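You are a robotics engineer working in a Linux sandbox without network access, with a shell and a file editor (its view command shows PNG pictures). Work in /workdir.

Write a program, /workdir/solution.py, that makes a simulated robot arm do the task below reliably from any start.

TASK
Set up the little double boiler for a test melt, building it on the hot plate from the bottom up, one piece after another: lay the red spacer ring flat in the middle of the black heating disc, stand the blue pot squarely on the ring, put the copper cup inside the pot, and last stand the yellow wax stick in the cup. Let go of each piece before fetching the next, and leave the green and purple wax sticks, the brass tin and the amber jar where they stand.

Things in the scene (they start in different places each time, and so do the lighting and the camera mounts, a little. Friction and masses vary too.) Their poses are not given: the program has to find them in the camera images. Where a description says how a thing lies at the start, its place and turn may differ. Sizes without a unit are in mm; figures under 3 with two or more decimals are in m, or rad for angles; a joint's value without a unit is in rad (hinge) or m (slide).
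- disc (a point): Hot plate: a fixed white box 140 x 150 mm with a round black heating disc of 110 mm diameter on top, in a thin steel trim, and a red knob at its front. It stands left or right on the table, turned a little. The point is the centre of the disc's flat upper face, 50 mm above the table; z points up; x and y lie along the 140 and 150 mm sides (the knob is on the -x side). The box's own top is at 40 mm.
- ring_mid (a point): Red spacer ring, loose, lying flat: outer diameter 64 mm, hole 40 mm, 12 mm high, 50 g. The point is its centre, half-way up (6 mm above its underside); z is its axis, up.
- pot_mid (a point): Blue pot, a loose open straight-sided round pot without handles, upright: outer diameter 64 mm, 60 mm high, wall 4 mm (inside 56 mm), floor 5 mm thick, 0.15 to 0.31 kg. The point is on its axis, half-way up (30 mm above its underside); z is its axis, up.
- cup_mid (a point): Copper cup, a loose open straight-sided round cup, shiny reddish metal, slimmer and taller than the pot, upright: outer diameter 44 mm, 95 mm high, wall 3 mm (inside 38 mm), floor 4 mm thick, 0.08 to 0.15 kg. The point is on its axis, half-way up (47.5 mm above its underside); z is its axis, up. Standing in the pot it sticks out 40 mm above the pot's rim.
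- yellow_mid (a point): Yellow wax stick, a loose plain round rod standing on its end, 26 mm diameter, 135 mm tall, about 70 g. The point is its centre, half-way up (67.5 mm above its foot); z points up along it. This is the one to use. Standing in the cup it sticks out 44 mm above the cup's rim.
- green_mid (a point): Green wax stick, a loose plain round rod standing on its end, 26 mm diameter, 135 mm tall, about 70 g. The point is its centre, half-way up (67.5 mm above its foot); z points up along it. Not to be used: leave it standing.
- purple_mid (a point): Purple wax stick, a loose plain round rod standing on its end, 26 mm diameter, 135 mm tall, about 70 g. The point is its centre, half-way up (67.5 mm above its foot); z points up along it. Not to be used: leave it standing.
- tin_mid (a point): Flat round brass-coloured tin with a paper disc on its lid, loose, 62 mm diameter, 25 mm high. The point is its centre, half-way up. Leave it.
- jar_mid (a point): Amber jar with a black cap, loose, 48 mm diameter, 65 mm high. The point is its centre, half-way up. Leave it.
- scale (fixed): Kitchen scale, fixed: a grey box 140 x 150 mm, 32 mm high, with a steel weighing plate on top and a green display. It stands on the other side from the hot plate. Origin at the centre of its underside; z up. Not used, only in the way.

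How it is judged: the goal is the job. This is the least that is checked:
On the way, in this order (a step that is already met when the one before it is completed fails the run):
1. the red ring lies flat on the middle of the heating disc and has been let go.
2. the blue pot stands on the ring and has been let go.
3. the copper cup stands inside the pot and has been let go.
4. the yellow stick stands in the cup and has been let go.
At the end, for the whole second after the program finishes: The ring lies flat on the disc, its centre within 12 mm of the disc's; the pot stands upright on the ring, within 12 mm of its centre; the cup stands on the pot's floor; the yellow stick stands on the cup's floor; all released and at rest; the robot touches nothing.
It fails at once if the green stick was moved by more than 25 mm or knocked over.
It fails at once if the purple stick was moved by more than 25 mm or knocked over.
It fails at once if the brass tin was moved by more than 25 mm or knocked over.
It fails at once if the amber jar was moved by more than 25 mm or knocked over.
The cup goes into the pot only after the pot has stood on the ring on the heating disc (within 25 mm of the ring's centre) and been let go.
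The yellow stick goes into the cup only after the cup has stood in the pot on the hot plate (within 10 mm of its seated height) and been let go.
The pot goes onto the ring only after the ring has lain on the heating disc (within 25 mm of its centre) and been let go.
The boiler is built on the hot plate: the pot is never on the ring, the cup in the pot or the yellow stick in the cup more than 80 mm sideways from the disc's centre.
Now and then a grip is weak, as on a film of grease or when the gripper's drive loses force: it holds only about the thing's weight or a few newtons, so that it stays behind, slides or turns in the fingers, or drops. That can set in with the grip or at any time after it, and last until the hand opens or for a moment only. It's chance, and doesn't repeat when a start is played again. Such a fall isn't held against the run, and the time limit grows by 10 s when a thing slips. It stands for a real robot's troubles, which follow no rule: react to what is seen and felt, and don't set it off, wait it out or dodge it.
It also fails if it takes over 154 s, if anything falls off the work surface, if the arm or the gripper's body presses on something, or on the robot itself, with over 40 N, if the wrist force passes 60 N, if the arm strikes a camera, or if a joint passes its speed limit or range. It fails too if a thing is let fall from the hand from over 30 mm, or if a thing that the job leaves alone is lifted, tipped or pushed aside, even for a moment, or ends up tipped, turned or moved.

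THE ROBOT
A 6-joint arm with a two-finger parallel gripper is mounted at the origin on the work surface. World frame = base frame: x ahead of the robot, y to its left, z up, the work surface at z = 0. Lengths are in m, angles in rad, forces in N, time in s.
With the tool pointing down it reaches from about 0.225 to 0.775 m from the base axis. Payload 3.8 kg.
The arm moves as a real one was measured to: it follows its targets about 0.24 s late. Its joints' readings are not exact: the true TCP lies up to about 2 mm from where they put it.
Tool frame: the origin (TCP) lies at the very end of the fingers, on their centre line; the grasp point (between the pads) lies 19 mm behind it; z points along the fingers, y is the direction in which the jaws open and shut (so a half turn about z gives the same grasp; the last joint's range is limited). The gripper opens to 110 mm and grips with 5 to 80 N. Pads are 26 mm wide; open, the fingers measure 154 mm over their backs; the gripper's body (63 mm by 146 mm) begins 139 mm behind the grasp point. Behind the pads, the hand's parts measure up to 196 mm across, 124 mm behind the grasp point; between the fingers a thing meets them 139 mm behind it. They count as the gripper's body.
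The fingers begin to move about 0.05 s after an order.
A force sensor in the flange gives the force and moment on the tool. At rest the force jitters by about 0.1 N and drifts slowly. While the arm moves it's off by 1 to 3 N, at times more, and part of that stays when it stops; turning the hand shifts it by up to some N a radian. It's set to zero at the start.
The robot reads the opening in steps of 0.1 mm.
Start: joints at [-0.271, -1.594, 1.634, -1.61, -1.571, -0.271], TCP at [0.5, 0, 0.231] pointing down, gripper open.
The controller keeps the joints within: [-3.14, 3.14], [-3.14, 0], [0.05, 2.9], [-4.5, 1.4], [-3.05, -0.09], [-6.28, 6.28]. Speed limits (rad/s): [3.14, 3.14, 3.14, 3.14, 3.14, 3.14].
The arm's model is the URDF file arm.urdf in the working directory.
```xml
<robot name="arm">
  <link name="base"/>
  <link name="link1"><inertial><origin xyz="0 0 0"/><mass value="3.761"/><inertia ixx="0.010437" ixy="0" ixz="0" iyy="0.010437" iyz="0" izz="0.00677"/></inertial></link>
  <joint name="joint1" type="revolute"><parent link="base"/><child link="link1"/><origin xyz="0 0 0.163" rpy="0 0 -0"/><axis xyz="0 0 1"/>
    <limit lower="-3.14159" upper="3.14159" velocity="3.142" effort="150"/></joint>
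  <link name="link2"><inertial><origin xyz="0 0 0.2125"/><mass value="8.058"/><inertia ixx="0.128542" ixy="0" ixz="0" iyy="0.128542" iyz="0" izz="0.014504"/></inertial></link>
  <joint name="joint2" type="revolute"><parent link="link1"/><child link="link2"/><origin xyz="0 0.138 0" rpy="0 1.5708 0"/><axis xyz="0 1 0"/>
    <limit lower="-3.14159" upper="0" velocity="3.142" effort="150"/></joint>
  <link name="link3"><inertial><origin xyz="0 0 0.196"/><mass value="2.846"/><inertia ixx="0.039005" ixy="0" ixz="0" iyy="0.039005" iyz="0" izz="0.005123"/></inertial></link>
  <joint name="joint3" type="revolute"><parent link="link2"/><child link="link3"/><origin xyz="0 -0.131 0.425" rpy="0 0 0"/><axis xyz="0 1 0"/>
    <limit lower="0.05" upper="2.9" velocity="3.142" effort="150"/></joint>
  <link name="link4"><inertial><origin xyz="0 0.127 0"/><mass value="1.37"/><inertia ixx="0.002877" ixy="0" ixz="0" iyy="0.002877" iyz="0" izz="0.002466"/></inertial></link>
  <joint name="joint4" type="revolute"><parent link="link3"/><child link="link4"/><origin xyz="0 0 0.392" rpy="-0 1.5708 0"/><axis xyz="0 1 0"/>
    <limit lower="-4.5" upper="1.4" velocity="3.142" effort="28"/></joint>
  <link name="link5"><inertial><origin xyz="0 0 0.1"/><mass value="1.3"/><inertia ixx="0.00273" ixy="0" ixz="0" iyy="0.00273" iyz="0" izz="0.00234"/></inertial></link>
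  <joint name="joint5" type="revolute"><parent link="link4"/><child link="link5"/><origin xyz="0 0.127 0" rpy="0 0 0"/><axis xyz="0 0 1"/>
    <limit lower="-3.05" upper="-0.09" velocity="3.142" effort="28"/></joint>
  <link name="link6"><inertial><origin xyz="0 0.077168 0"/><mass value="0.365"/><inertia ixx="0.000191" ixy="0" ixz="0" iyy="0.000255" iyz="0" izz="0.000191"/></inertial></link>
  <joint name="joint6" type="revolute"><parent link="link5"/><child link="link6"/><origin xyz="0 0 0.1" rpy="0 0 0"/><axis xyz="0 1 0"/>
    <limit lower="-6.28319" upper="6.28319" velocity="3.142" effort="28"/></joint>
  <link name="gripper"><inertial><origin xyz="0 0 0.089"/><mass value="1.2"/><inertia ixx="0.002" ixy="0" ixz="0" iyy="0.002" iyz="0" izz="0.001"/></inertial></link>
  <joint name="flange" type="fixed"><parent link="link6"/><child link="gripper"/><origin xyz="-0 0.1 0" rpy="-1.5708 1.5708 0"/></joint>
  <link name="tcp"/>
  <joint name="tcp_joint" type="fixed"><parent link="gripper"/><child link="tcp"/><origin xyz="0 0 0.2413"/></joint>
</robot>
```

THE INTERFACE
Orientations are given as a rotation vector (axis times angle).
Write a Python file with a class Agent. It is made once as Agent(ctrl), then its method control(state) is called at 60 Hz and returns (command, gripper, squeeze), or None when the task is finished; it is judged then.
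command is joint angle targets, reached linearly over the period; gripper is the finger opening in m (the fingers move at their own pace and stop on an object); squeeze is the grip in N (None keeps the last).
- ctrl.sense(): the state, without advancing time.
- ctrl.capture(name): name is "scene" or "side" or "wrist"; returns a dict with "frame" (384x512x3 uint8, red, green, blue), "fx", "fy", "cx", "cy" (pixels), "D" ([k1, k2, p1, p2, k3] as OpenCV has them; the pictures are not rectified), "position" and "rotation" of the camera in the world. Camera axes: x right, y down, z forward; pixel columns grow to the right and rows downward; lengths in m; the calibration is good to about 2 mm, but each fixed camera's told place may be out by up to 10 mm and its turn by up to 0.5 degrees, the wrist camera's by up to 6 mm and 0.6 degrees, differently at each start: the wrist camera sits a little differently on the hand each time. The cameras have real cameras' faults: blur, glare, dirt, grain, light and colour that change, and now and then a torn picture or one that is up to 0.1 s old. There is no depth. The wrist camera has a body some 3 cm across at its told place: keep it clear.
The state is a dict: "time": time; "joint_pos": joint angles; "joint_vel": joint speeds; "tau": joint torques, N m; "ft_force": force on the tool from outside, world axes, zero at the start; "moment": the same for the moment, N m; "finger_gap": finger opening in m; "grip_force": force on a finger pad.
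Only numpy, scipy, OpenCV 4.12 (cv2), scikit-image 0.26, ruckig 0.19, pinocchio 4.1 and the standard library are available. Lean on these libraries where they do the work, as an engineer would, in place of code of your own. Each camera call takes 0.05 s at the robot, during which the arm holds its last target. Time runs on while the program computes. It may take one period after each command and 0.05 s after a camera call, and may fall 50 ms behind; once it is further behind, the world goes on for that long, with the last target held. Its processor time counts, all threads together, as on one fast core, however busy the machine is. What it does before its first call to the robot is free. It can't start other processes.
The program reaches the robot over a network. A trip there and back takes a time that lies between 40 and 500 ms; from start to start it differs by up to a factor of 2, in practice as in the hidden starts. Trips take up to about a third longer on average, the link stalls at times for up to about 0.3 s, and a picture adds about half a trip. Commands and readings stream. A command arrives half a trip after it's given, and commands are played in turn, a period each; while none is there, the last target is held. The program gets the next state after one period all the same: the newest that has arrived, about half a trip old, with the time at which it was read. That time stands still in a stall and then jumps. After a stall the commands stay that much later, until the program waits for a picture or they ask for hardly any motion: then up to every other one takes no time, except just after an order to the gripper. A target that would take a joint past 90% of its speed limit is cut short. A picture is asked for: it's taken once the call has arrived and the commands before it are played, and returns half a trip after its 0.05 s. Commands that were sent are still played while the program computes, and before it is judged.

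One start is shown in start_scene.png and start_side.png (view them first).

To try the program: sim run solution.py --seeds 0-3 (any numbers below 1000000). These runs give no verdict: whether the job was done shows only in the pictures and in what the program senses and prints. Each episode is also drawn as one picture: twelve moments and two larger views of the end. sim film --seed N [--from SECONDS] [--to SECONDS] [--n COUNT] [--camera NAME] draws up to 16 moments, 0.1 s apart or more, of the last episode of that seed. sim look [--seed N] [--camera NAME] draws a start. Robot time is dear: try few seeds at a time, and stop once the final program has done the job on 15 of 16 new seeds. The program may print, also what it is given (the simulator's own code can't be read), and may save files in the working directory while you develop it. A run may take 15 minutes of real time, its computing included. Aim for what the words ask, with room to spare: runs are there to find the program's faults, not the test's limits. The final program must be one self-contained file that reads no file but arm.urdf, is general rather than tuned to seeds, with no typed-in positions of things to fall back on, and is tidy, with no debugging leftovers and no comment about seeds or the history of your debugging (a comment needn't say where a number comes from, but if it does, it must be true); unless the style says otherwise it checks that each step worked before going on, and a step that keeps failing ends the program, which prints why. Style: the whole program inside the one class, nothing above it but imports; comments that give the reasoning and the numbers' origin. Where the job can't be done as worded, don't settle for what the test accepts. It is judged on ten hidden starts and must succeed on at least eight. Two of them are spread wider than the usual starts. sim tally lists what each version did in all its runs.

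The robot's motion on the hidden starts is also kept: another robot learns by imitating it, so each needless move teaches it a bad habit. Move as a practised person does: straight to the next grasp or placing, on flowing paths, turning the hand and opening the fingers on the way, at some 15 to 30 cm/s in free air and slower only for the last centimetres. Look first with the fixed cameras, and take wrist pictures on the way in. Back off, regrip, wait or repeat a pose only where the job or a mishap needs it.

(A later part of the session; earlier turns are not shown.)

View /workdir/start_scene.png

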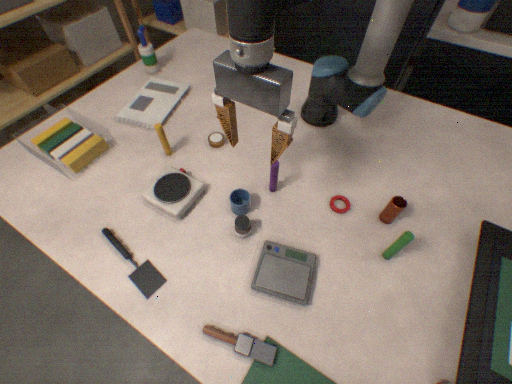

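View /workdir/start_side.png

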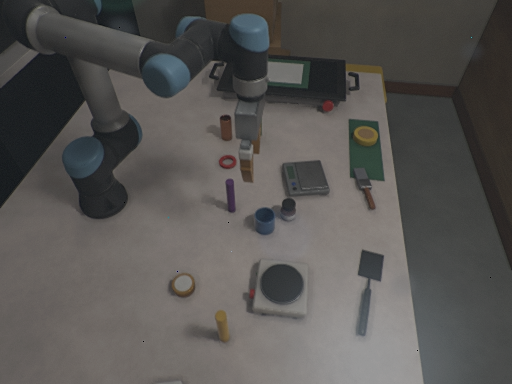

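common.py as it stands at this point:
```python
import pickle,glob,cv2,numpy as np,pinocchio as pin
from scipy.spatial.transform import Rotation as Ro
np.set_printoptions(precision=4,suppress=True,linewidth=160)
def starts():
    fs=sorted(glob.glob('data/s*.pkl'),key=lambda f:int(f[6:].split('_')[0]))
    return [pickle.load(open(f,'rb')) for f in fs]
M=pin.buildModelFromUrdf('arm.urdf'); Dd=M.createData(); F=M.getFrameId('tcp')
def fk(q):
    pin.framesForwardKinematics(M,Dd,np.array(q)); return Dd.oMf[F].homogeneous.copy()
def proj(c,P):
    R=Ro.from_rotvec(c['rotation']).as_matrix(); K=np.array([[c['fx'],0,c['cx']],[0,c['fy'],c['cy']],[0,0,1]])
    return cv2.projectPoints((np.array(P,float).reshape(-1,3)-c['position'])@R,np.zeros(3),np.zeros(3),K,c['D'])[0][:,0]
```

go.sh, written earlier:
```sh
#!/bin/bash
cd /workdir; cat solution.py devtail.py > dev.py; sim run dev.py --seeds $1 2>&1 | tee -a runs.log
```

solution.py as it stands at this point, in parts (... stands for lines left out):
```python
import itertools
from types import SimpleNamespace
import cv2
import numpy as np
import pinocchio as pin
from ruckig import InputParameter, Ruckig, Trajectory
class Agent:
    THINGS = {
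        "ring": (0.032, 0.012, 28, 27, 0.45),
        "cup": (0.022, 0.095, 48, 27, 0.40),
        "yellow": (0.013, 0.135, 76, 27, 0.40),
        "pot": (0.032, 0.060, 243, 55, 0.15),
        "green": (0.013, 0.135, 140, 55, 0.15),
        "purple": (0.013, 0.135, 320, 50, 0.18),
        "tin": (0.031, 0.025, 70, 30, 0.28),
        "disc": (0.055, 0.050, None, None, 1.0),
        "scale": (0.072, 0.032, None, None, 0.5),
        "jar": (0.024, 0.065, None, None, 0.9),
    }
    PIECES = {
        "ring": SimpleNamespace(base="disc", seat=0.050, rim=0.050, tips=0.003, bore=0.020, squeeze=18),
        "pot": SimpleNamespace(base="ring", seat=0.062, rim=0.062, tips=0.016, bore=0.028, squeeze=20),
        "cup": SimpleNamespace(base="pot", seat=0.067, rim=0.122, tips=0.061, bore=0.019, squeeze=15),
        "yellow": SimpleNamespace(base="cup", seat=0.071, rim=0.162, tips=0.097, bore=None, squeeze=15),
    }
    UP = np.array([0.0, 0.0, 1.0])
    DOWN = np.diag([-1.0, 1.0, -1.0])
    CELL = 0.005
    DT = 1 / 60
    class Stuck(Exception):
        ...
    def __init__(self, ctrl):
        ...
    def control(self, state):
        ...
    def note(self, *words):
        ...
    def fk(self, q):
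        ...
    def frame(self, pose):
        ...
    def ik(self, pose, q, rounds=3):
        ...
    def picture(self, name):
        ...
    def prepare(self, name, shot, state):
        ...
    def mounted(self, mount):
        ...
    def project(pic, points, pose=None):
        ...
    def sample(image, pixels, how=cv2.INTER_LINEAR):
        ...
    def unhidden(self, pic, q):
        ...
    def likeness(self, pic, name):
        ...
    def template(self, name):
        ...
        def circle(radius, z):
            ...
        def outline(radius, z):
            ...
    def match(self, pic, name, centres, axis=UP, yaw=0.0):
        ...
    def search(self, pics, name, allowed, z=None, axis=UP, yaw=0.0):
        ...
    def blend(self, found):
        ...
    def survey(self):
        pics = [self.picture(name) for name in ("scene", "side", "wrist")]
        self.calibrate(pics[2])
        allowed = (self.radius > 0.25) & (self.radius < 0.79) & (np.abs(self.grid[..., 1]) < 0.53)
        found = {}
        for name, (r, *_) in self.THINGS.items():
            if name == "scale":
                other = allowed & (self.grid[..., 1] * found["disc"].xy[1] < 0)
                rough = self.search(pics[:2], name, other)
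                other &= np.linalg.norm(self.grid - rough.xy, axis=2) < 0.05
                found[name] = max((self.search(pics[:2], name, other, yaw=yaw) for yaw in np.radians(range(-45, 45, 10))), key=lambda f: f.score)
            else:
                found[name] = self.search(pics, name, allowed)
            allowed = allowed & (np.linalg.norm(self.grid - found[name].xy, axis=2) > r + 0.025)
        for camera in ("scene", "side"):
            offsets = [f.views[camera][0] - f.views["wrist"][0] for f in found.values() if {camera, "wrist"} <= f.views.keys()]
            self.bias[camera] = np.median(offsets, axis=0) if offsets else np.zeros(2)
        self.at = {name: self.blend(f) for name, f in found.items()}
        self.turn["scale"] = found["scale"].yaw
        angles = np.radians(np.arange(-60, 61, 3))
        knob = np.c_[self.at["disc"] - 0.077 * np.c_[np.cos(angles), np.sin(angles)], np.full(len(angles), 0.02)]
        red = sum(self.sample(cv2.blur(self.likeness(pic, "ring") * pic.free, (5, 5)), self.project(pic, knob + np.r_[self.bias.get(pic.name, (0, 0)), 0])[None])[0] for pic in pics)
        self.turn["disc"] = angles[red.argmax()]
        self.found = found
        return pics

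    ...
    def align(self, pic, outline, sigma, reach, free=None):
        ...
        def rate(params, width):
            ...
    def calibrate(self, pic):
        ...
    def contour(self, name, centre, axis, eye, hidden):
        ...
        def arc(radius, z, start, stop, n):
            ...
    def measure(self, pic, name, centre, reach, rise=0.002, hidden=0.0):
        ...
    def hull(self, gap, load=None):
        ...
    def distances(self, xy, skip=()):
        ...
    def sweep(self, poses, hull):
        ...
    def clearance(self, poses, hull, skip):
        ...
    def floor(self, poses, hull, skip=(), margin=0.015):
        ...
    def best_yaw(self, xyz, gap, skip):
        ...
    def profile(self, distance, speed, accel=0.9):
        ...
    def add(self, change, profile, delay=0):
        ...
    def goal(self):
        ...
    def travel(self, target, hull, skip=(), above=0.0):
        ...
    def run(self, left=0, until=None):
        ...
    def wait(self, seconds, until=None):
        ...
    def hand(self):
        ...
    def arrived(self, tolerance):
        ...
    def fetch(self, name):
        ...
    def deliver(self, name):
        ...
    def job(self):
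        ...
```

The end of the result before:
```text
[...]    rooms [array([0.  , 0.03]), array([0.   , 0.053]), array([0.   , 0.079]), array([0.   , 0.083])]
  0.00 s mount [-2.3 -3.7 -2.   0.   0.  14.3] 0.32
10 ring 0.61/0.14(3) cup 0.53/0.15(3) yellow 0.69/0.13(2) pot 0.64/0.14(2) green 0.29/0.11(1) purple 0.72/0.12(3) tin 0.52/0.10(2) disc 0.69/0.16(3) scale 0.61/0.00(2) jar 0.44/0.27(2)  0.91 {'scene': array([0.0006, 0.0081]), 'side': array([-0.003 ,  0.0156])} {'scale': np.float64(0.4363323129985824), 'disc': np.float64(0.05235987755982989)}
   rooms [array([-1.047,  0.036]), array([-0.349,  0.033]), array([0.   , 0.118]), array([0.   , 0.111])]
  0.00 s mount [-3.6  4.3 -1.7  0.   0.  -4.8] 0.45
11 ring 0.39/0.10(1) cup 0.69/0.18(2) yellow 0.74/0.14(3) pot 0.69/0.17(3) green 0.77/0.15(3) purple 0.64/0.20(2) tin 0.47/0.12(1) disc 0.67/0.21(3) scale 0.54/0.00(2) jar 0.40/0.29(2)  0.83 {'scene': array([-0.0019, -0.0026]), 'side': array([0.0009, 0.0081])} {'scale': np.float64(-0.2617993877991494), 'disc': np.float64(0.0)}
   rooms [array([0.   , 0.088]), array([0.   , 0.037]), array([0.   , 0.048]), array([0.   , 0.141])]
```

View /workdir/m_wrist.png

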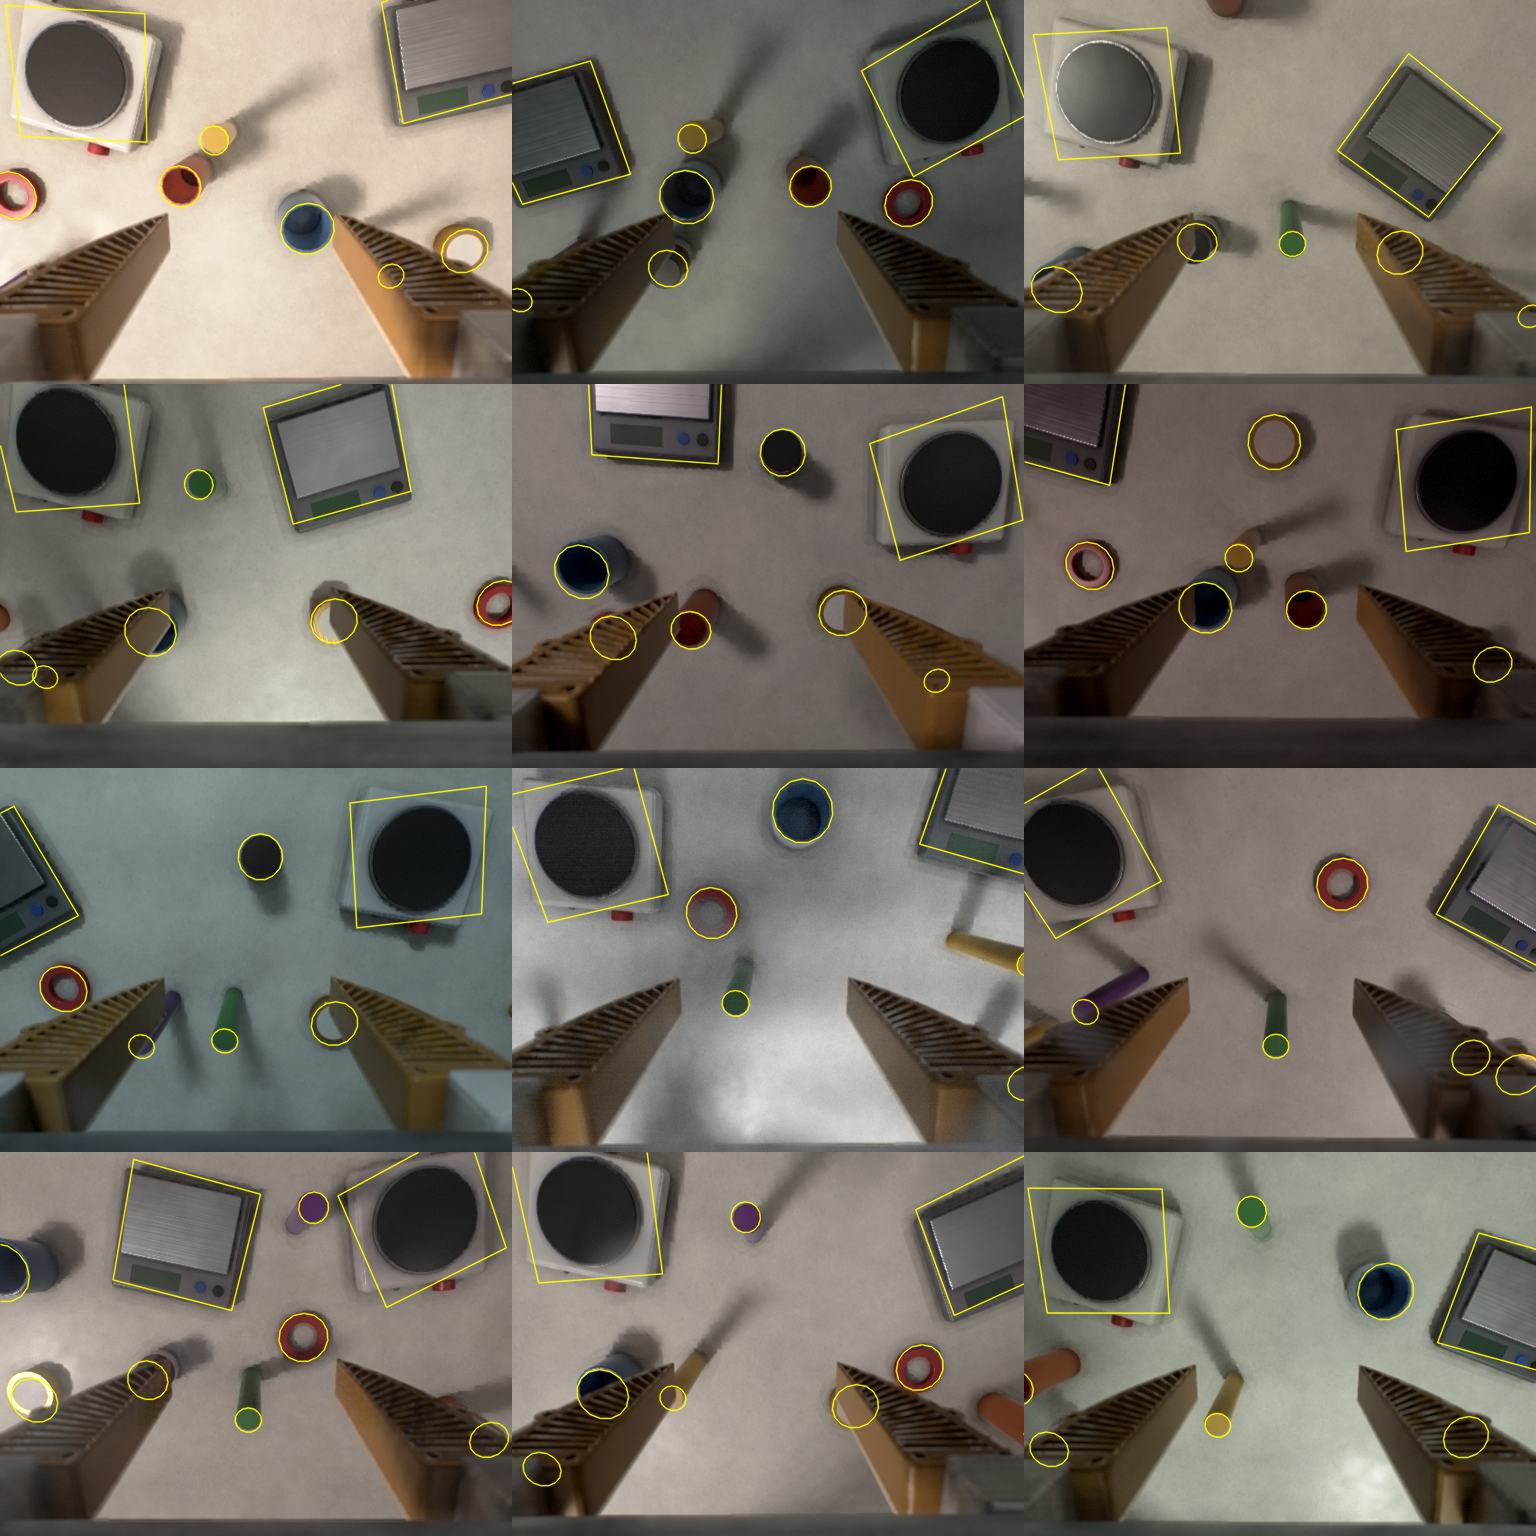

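```bash
cd /workdir; sed -i 's/self.turn\["disc"\] = angles\[red.argmax()\]/self.turn["disc"] = angles[red.argmax()] - 0.3/; s/self.at\["disc"\] - 0.077/self.at["disc"] - 0.085/; s/np.arange(-60, 61, 3)/np.arange(-45, 81, 3)/' solution.py; ./go.sh 0-1
```

```text
seed 0: ran (30.97 s, 0.42 s of it while the program computed)
  peaks (forces smoothed over 0.04 s; joint_speed as a share of its limit): {'wrist_N': 14.4, 'joint_speed': 0.34}
  printed:
      0.41 s mount [-2.4  2.4  3.1  0.   0.   5. ] 0.38
      0.41 s disc [0.61776879 0.19673444] namespace(centre=array([0.61737297, 0.19648923, 0.02745493]), quality=np.float64(0.35582764943440753), colour=np.float64(0.9739011557151874))
      0.41 s fetch ring [0.4729 0.3195] 0.0 0.054
      2.59 s seen [-2.  -1.6 -4.5] 0.38 0.98
      3.76 s grip 0.061380000000000004 17.659249417483807
      5.51 s in hand [ 1.2  0.4 -1.8] 0.33 0.82 0.061380000000000004
      6.58 s touch 0.6 5.867033557890671
      6.93 s placed [ 0.9  0.3 -2.7] 0.39 0.92
      6.93 s fetch pot [ 0.442  -0.0637] 0.52 0.03
      9.07 s seen [ 1.3 -2.4 -3.1] 0.26 0.92
     10.43 s grip 0.061270000000000005 19.83918235958015
     12.87 s in hand [ 0.7  0.1 -3.4] 0.29 0.49 0.061270000000000005
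     13.87 s touch 0.8 5.232545693309927
     14.23 s placed [ 1.2  0.5 -2. ] 0.24 0.65
     14.23 s fetch cup [0.5015 0.0768] -0.17 0.03
     15.96 s seen [ 0.5 -0.9 -1.7] 0.32 0.85
     17.24 s grip 0.04224 14.934365330834538
     18.91 s in hand [ 0.6 -0.1 -1.6] 0.3 0.34 0.04224
     20.41 s touch 0.6 6.369244058214703
     20.77 s placed [ 0.4  0.  -1.6] 0.33 0.51
     20.77 s fetch yellow [0.5521 0.0348] -0.17 0.085
     22.50 s seen [ 0.3 -0.8 -5. ] 0.31 0.66
     23.82 s grip 0.02288 14.527004971823771
     25.63 s in hand [ 1.6 -0.1 -2.6] 0.25 0.36 0.022770000000000002
     27.63 s touch 0.6 5.01474244392684
     28.40 s placed [ 1.2  0.1 -2.9] 0.29 0.5
    KEY 860155
seed 1: ran (29.8 s, 0.42 s of it while the program computed)
  peaks (forces smoothed over 0.04 s; joint_speed as a share of its limit): {'wrist_N': 10.82, 'joint_speed': 0.3}
  printed:
      0.32 s mount [-1.  -2.8  2.3  0.   0.   1.5] 0.32
      0.32 s disc [ 0.59836341 -0.21425566] namespace(centre=array([ 0.59760713, -0.21273538,  0.02779093]), quality=np.float64(0.3845807711283366), colour=np.float64(0.9660819446047147))
      0.32 s fetch ring [ 0.4589 -0.1943] 0.0 0.03
      2.17 s seen [-0.5 -0.6 -6.1] 0.41 1.0
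      3.24 s grip 0.06028 18.16132170148194
      5.00 s in hand [ 1.7  0.5 -2.4] 0.36 0.87 0.06028
      6.00 s touch 0.8 5.979256893080987
      6.32 s placed [ 1.3 -0.  -3. ] 0.42 0.95
      6.32 s fetch pot [0.4792 0.0865] 0.35 0.031
      8.45 s seen [ 3.5 -0.8 -2.2] 0.27 0.87
      9.73 s grip 0.06259 22.580357009700833
     12.38 s in hand [ 0.6  0.  -3.2] 0.26 0.39 0.0627
     13.32 s touch 0.9 5.769922185709456
     13.62 s placed [ 0.2 -0.2 -3.1] 0.2 0.53
     13.62 s fetch cup [ 0.4993 -0.0532] 0.35 0.062
     15.41 s seen [ 0.8 -0.8 -3.1] 0.34 0.82
     16.62 s grip 0.04213 20.059021219819897
     18.28 s in hand [ 0.2  0.1 -4.3] 0.3 0.4 0.04224
     19.75 s touch 0.7 5.87814209737701
     20.05 s placed [ 0.8  0.5 -1.9] 0.3 0.52
     20.05 s fetch yellow [0.5521 0.0603] 0.35 0.116
     22.10 s seen [ 2.1 -1.1 -5.2] 0.33 0.74
     23.35 s grip 0.02299 12.827264071820537
     25.33 s in hand [ 0.7  0.3 -4. ] 0.31 0.44 0.022770000000000002
     27.12 s touch 0.7 6.815261129855008
     27.42 s placed [ 1.1  0.4 -1.7] 0.29 0.59
    KEY 864679
seed 0 drawn, picture: /workdir/pics/film_14_0.png
seed 1 drawn, picture: /workdir/pics/film_14_1.png
2 run
```

View /workdir/pics/film_14_0.png

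```bash
cd /workdir; python -c "import matplotlib; print(matplotlib.__version__)"; cat > plot.py <<'E'
from common import *
import sys
d=pickle.load(open(f'data/r{sys.argv[1]}.pkl','rb')); L=d['log']
t0,t1=(float(sys.argv[2]),float(sys.argv[3])) if len(sys.argv)>2 else (0,1e9)
L=[l for l in L if t0<=l[0]['time']<=t1]
t=np.array([l[0]['time'] for l in L]); X=np.array([fk(l[0]['joint_pos'])[:3,3] for l in L]); C=np.array([l[1] for l in L])
V=np.array([np.linalg.norm(pin.computeFrameJacobian(M,Dd,np.array(l[0]['joint_pos']),F)[:3]@l[0]['joint_vel']) for l in L])
rows=[('z',[X[:,2],C[:,2]]),('xy',[X[:,0]-.5,C[:,0]-.5,X[:,1],C[:,1]]),('speed',[V]),('F',list(np.array([l[0]['ft_force'] for l in L]).T)),('gap mm/grip',[np.array([l[0]['finger_gap']*1e3 for l in L]),np.array([l[0]['grip_force'] for l in L])]),('cpu',[np.minimum([l[4] for l in L],.15)])]
W,H=1600,190; im=np.full((H*len(rows),W,3),255,np.uint8)
for i,(n,ys) in enumerate(rows):
    lo,hi=min(y.min() for y in ys),max(y.max() for y in ys)+1e-9
    for s in range(int(t[0])+1,int(t[-1])+1):
        x=int((s-t[0])/(t[-1]-t[0])*W); cv2.line(im,(x,i*H),(x,i*H+H),(225,)*3); cv2.putText(im,str(s),(x,H*len(rows)-3),0,.4,(0,0,0))
    for y,c in zip(ys,[(200,0,0),(0,160,0),(0,0,220),(0,150,200)]):
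        cv2.polylines(im,[np.int32(np.c_[(t-t[0])/(t[-1]-t[0])*W,i*H+H-8-(y-lo)/(hi-lo)*(H-16)])],False,c,1,cv2.LINE_AA)
    cv2.putText(im,f'{n} {lo:.3f}..{hi:.3f}',(3,i*H+14),0,.5,(0,0,0)); cv2.line(im,(0,i*H),(W,i*H),(0,0,0))
cv2.imwrite('o.png',im)
E
python plot.py 860155 0 15
cat > fits.py <<'E'
from common import *
import sys,solution
class C:
    def __init__(s,d): s.d=d
    def sense(s): return s.d['pics'][0][2]
def load(key):
    d=pickle.load(open(f'data/r{key}.pkl','rb')); A=solution.Agent(C(d)); A.prepare(*d['pics'][2][:3]); A.mount=d['pics'][3][4]; return d,A
if __name__=='__main__':
  out=[]
  for key in sys.argv[1:]:
    d,A=load(key)
    for i,_,a,k,r in d['calls']:
        if r is None: continue
        p=A.prepare(*d['pics'][i][:3]); c=A.project(p,r.centre+[0,0,A.THINGS[a[0]][1]/3])
        M_=np.array([[2.,0,160-2*c[0]],[0,2.,160-2*c[1]]]); fr=d['pics'][i][1]['frame'][...,::-1]
        im=cv2.warpAffine(np.clip(fr*(130/fr.mean()),0,255).astype('u1'),M_,(320,320),flags=cv2.INTER_CUBIC)
        for q in A.project(p,r.centre+A.contour(a[0],r.centre,getattr(r,'axis',A.UP),p.pose.translation,k.get('hidden',0))[:,0]): cv2.circle(im,tuple(np.int32((M_@np.r_[q,1])*16)),12,(0,255,0),-1,cv2.LINE_AA,4)
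        cv2.putText(im,'%.1f q%.2f c%.2f'%(d['pics'][i][2]['time'],r.quality,r.colour),(3,14),0,.5,(255,0,255),1); out.append(im)
  while len(out)%5: out.append(out[0]*0)
  cv2.imwrite('o2.png',np.vstack([np.hstack(out[i:i+5]) for i in range(0,len(out),5)]))
E
python fits.py 860155 864679
```

View /workdir/o.png

View /workdir/o2.png

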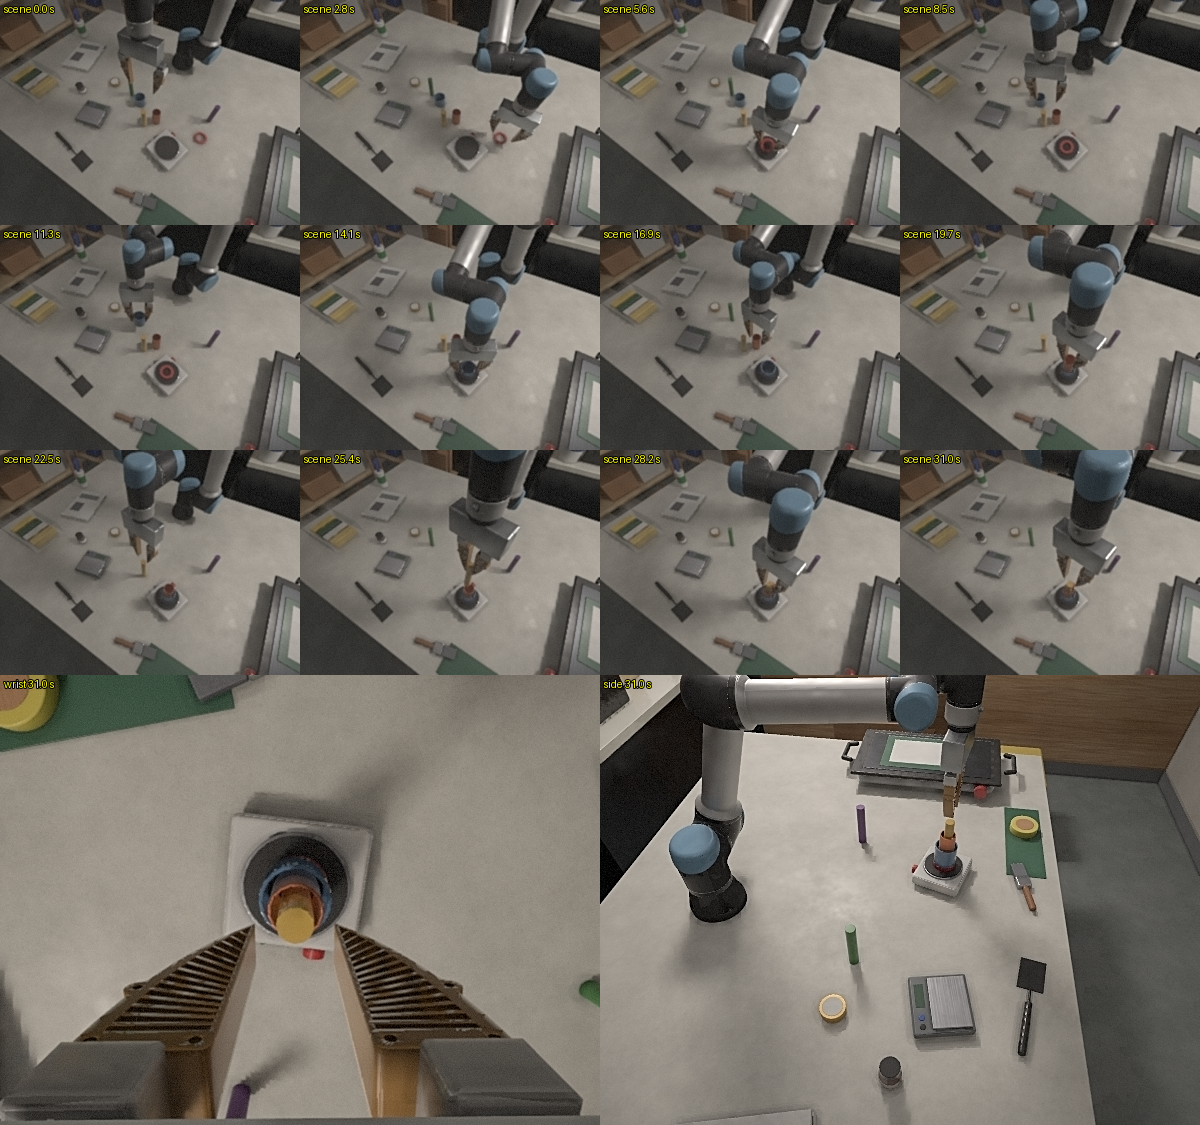

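```text
Traceback (most recent call last):
  File "<string>", line 1, in <module>
    import matplotlib; print(matplotlib.__version__)
    ^^^^^^^^^^^^^^^^^
ModuleNotFoundError: No module named 'matplotlib'
```

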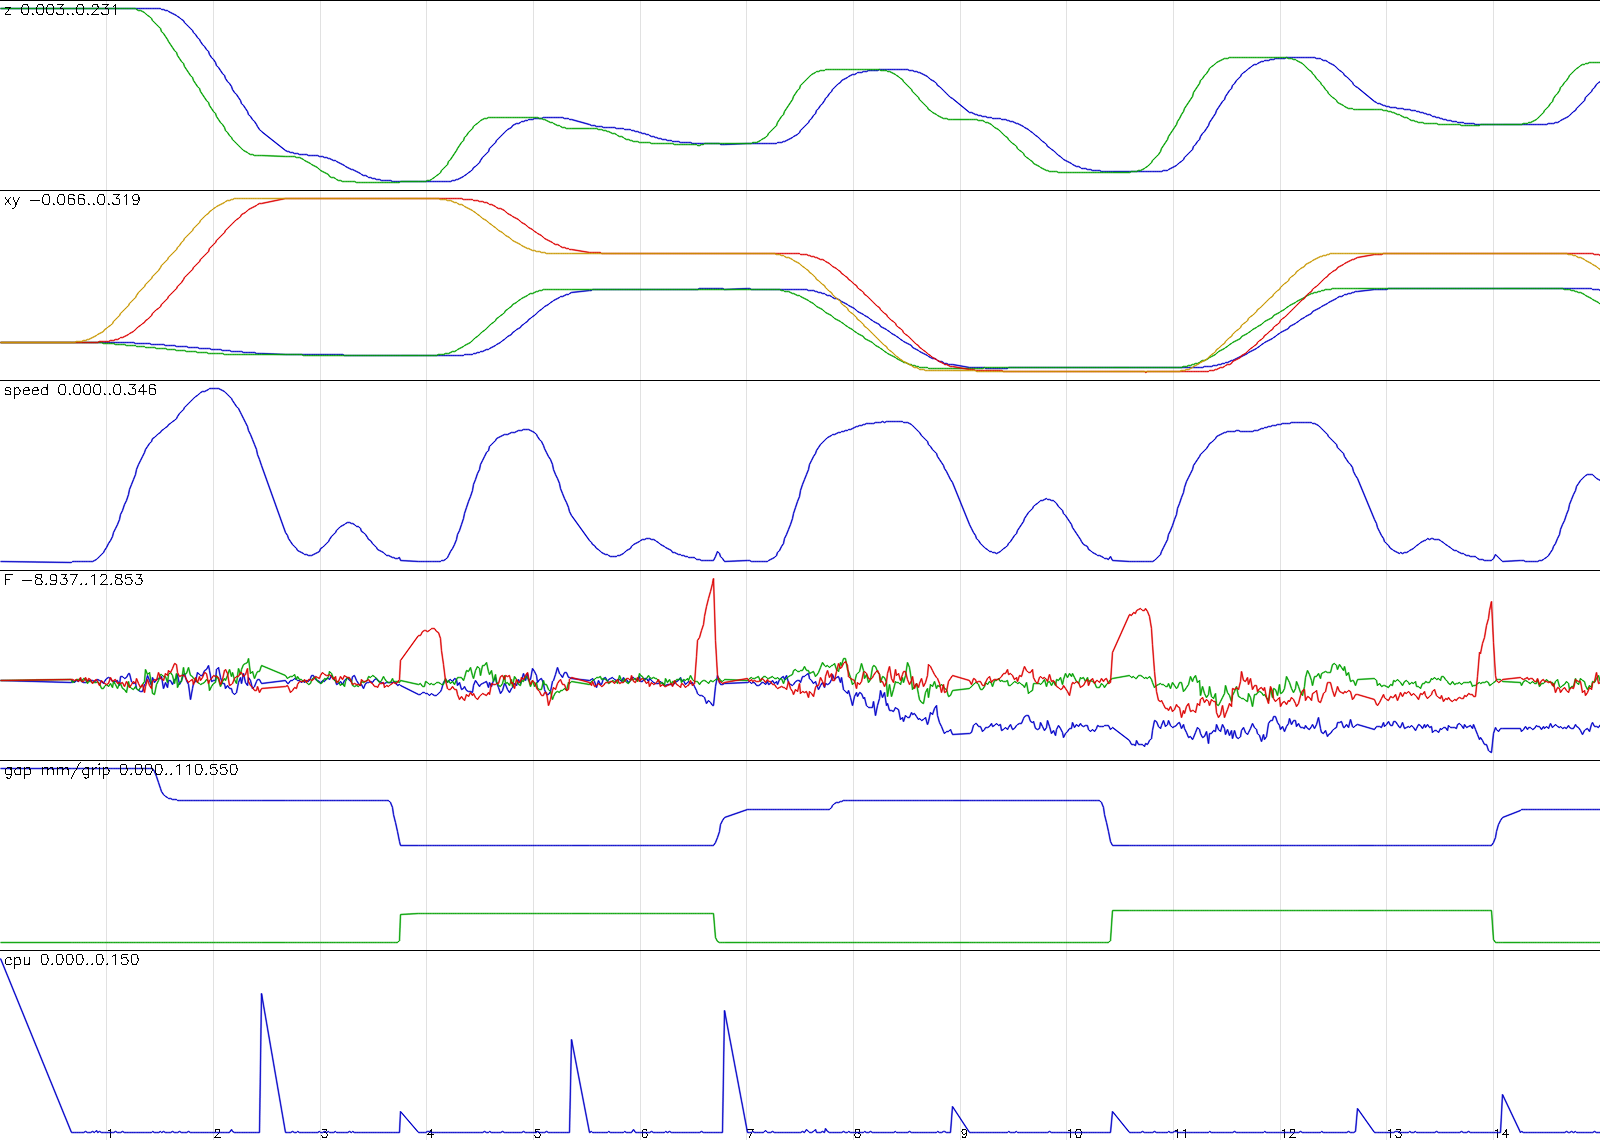

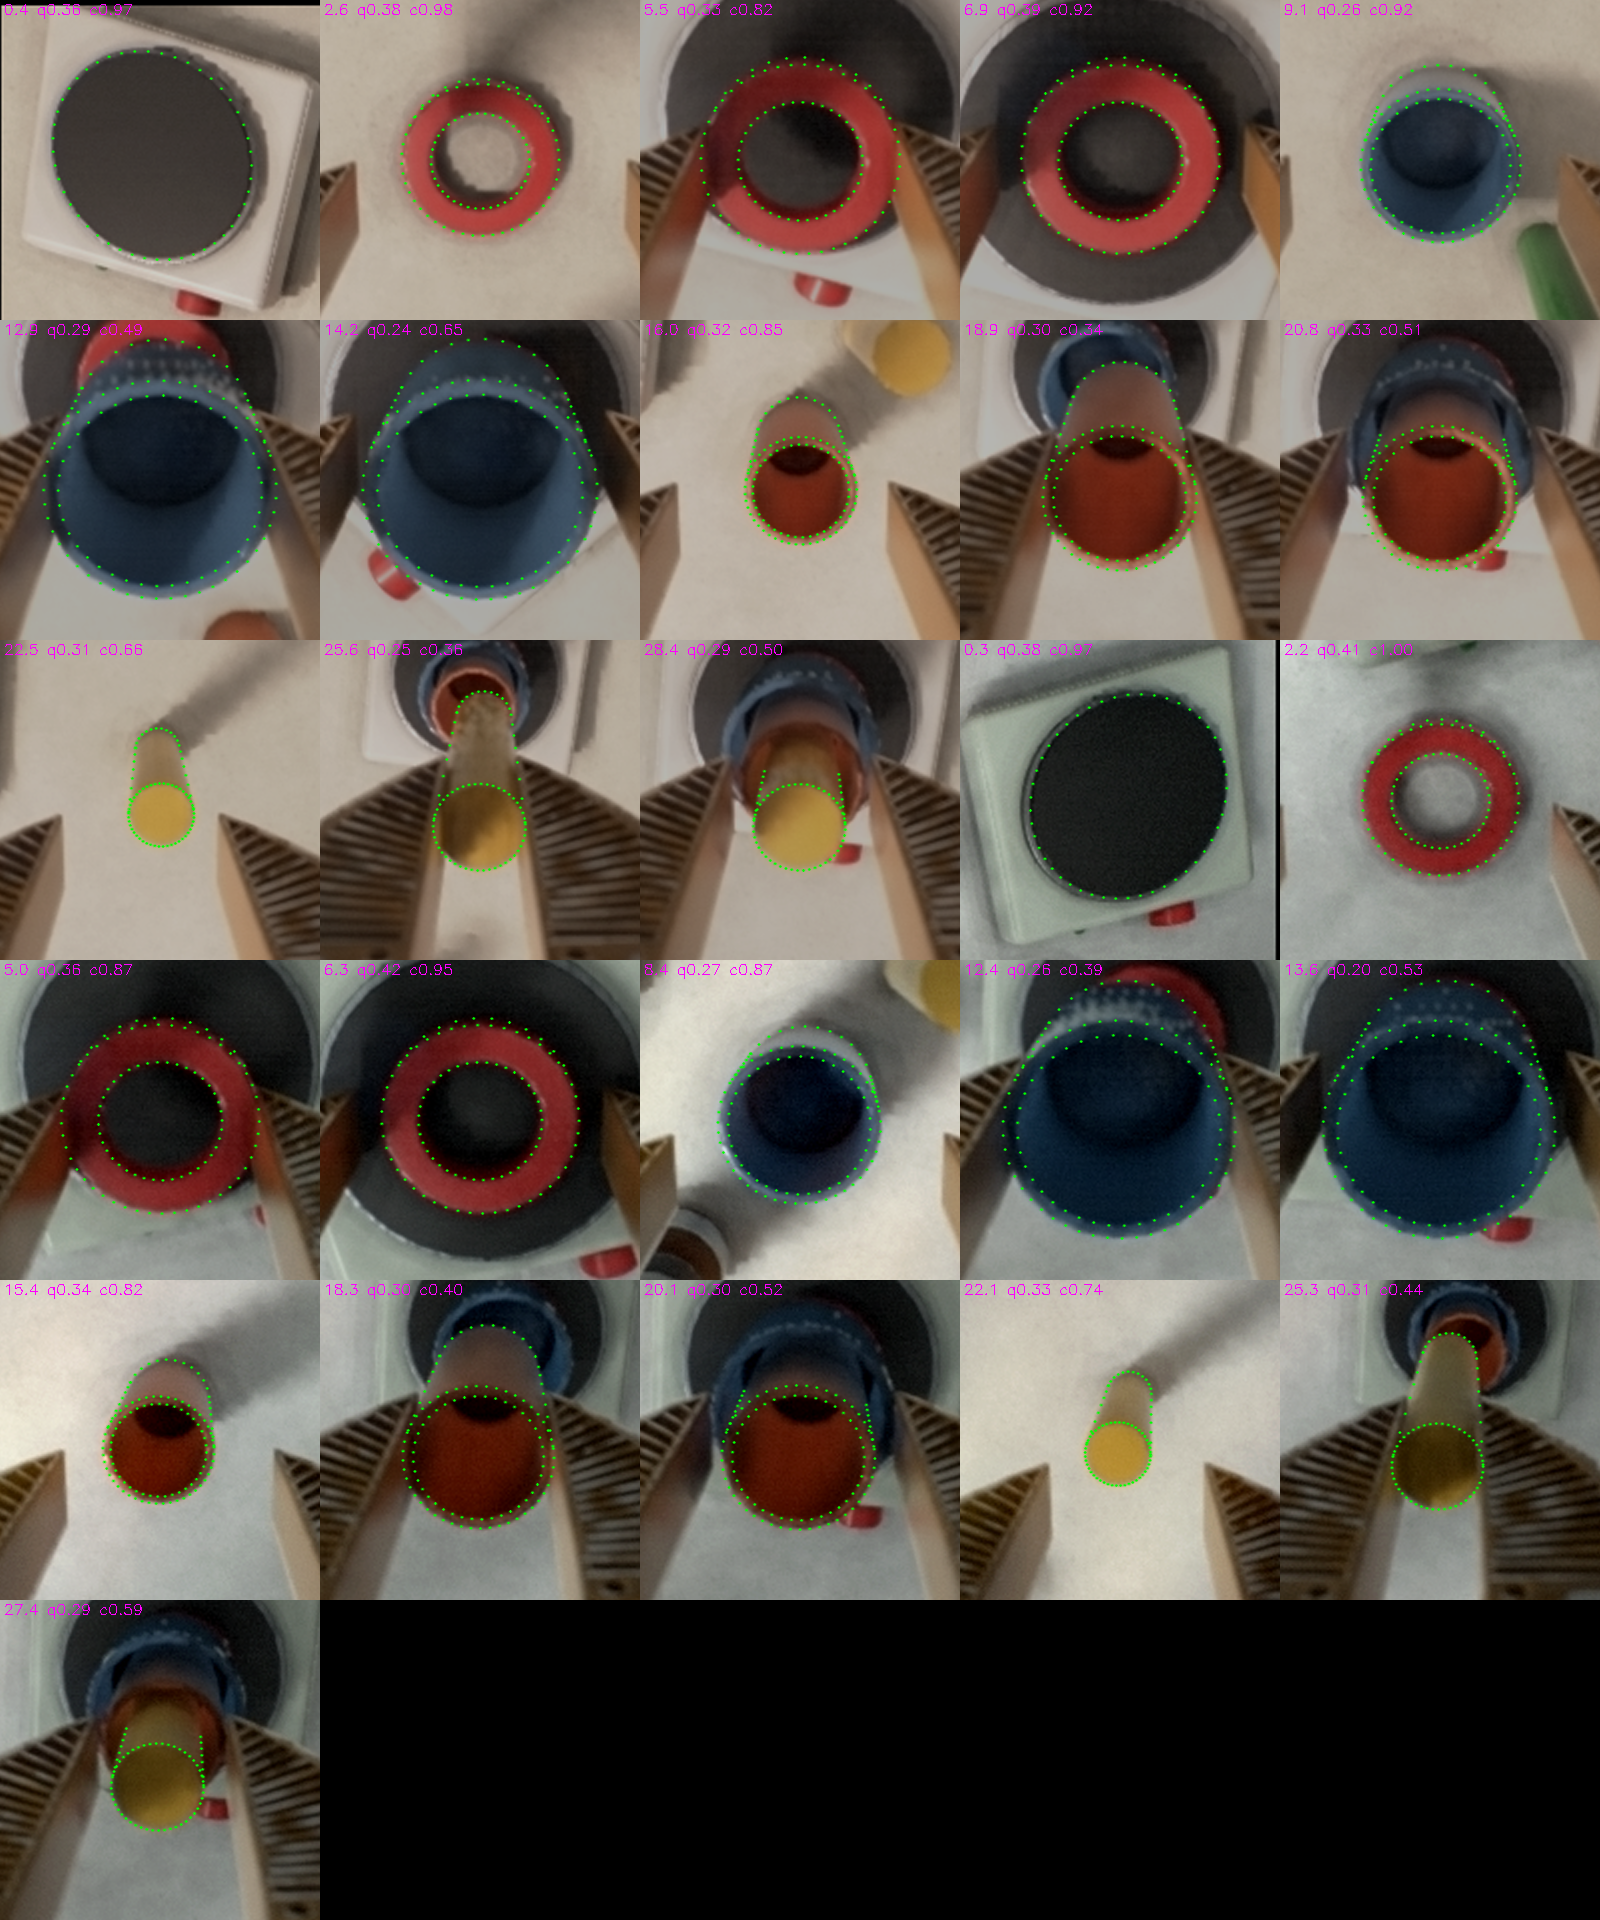

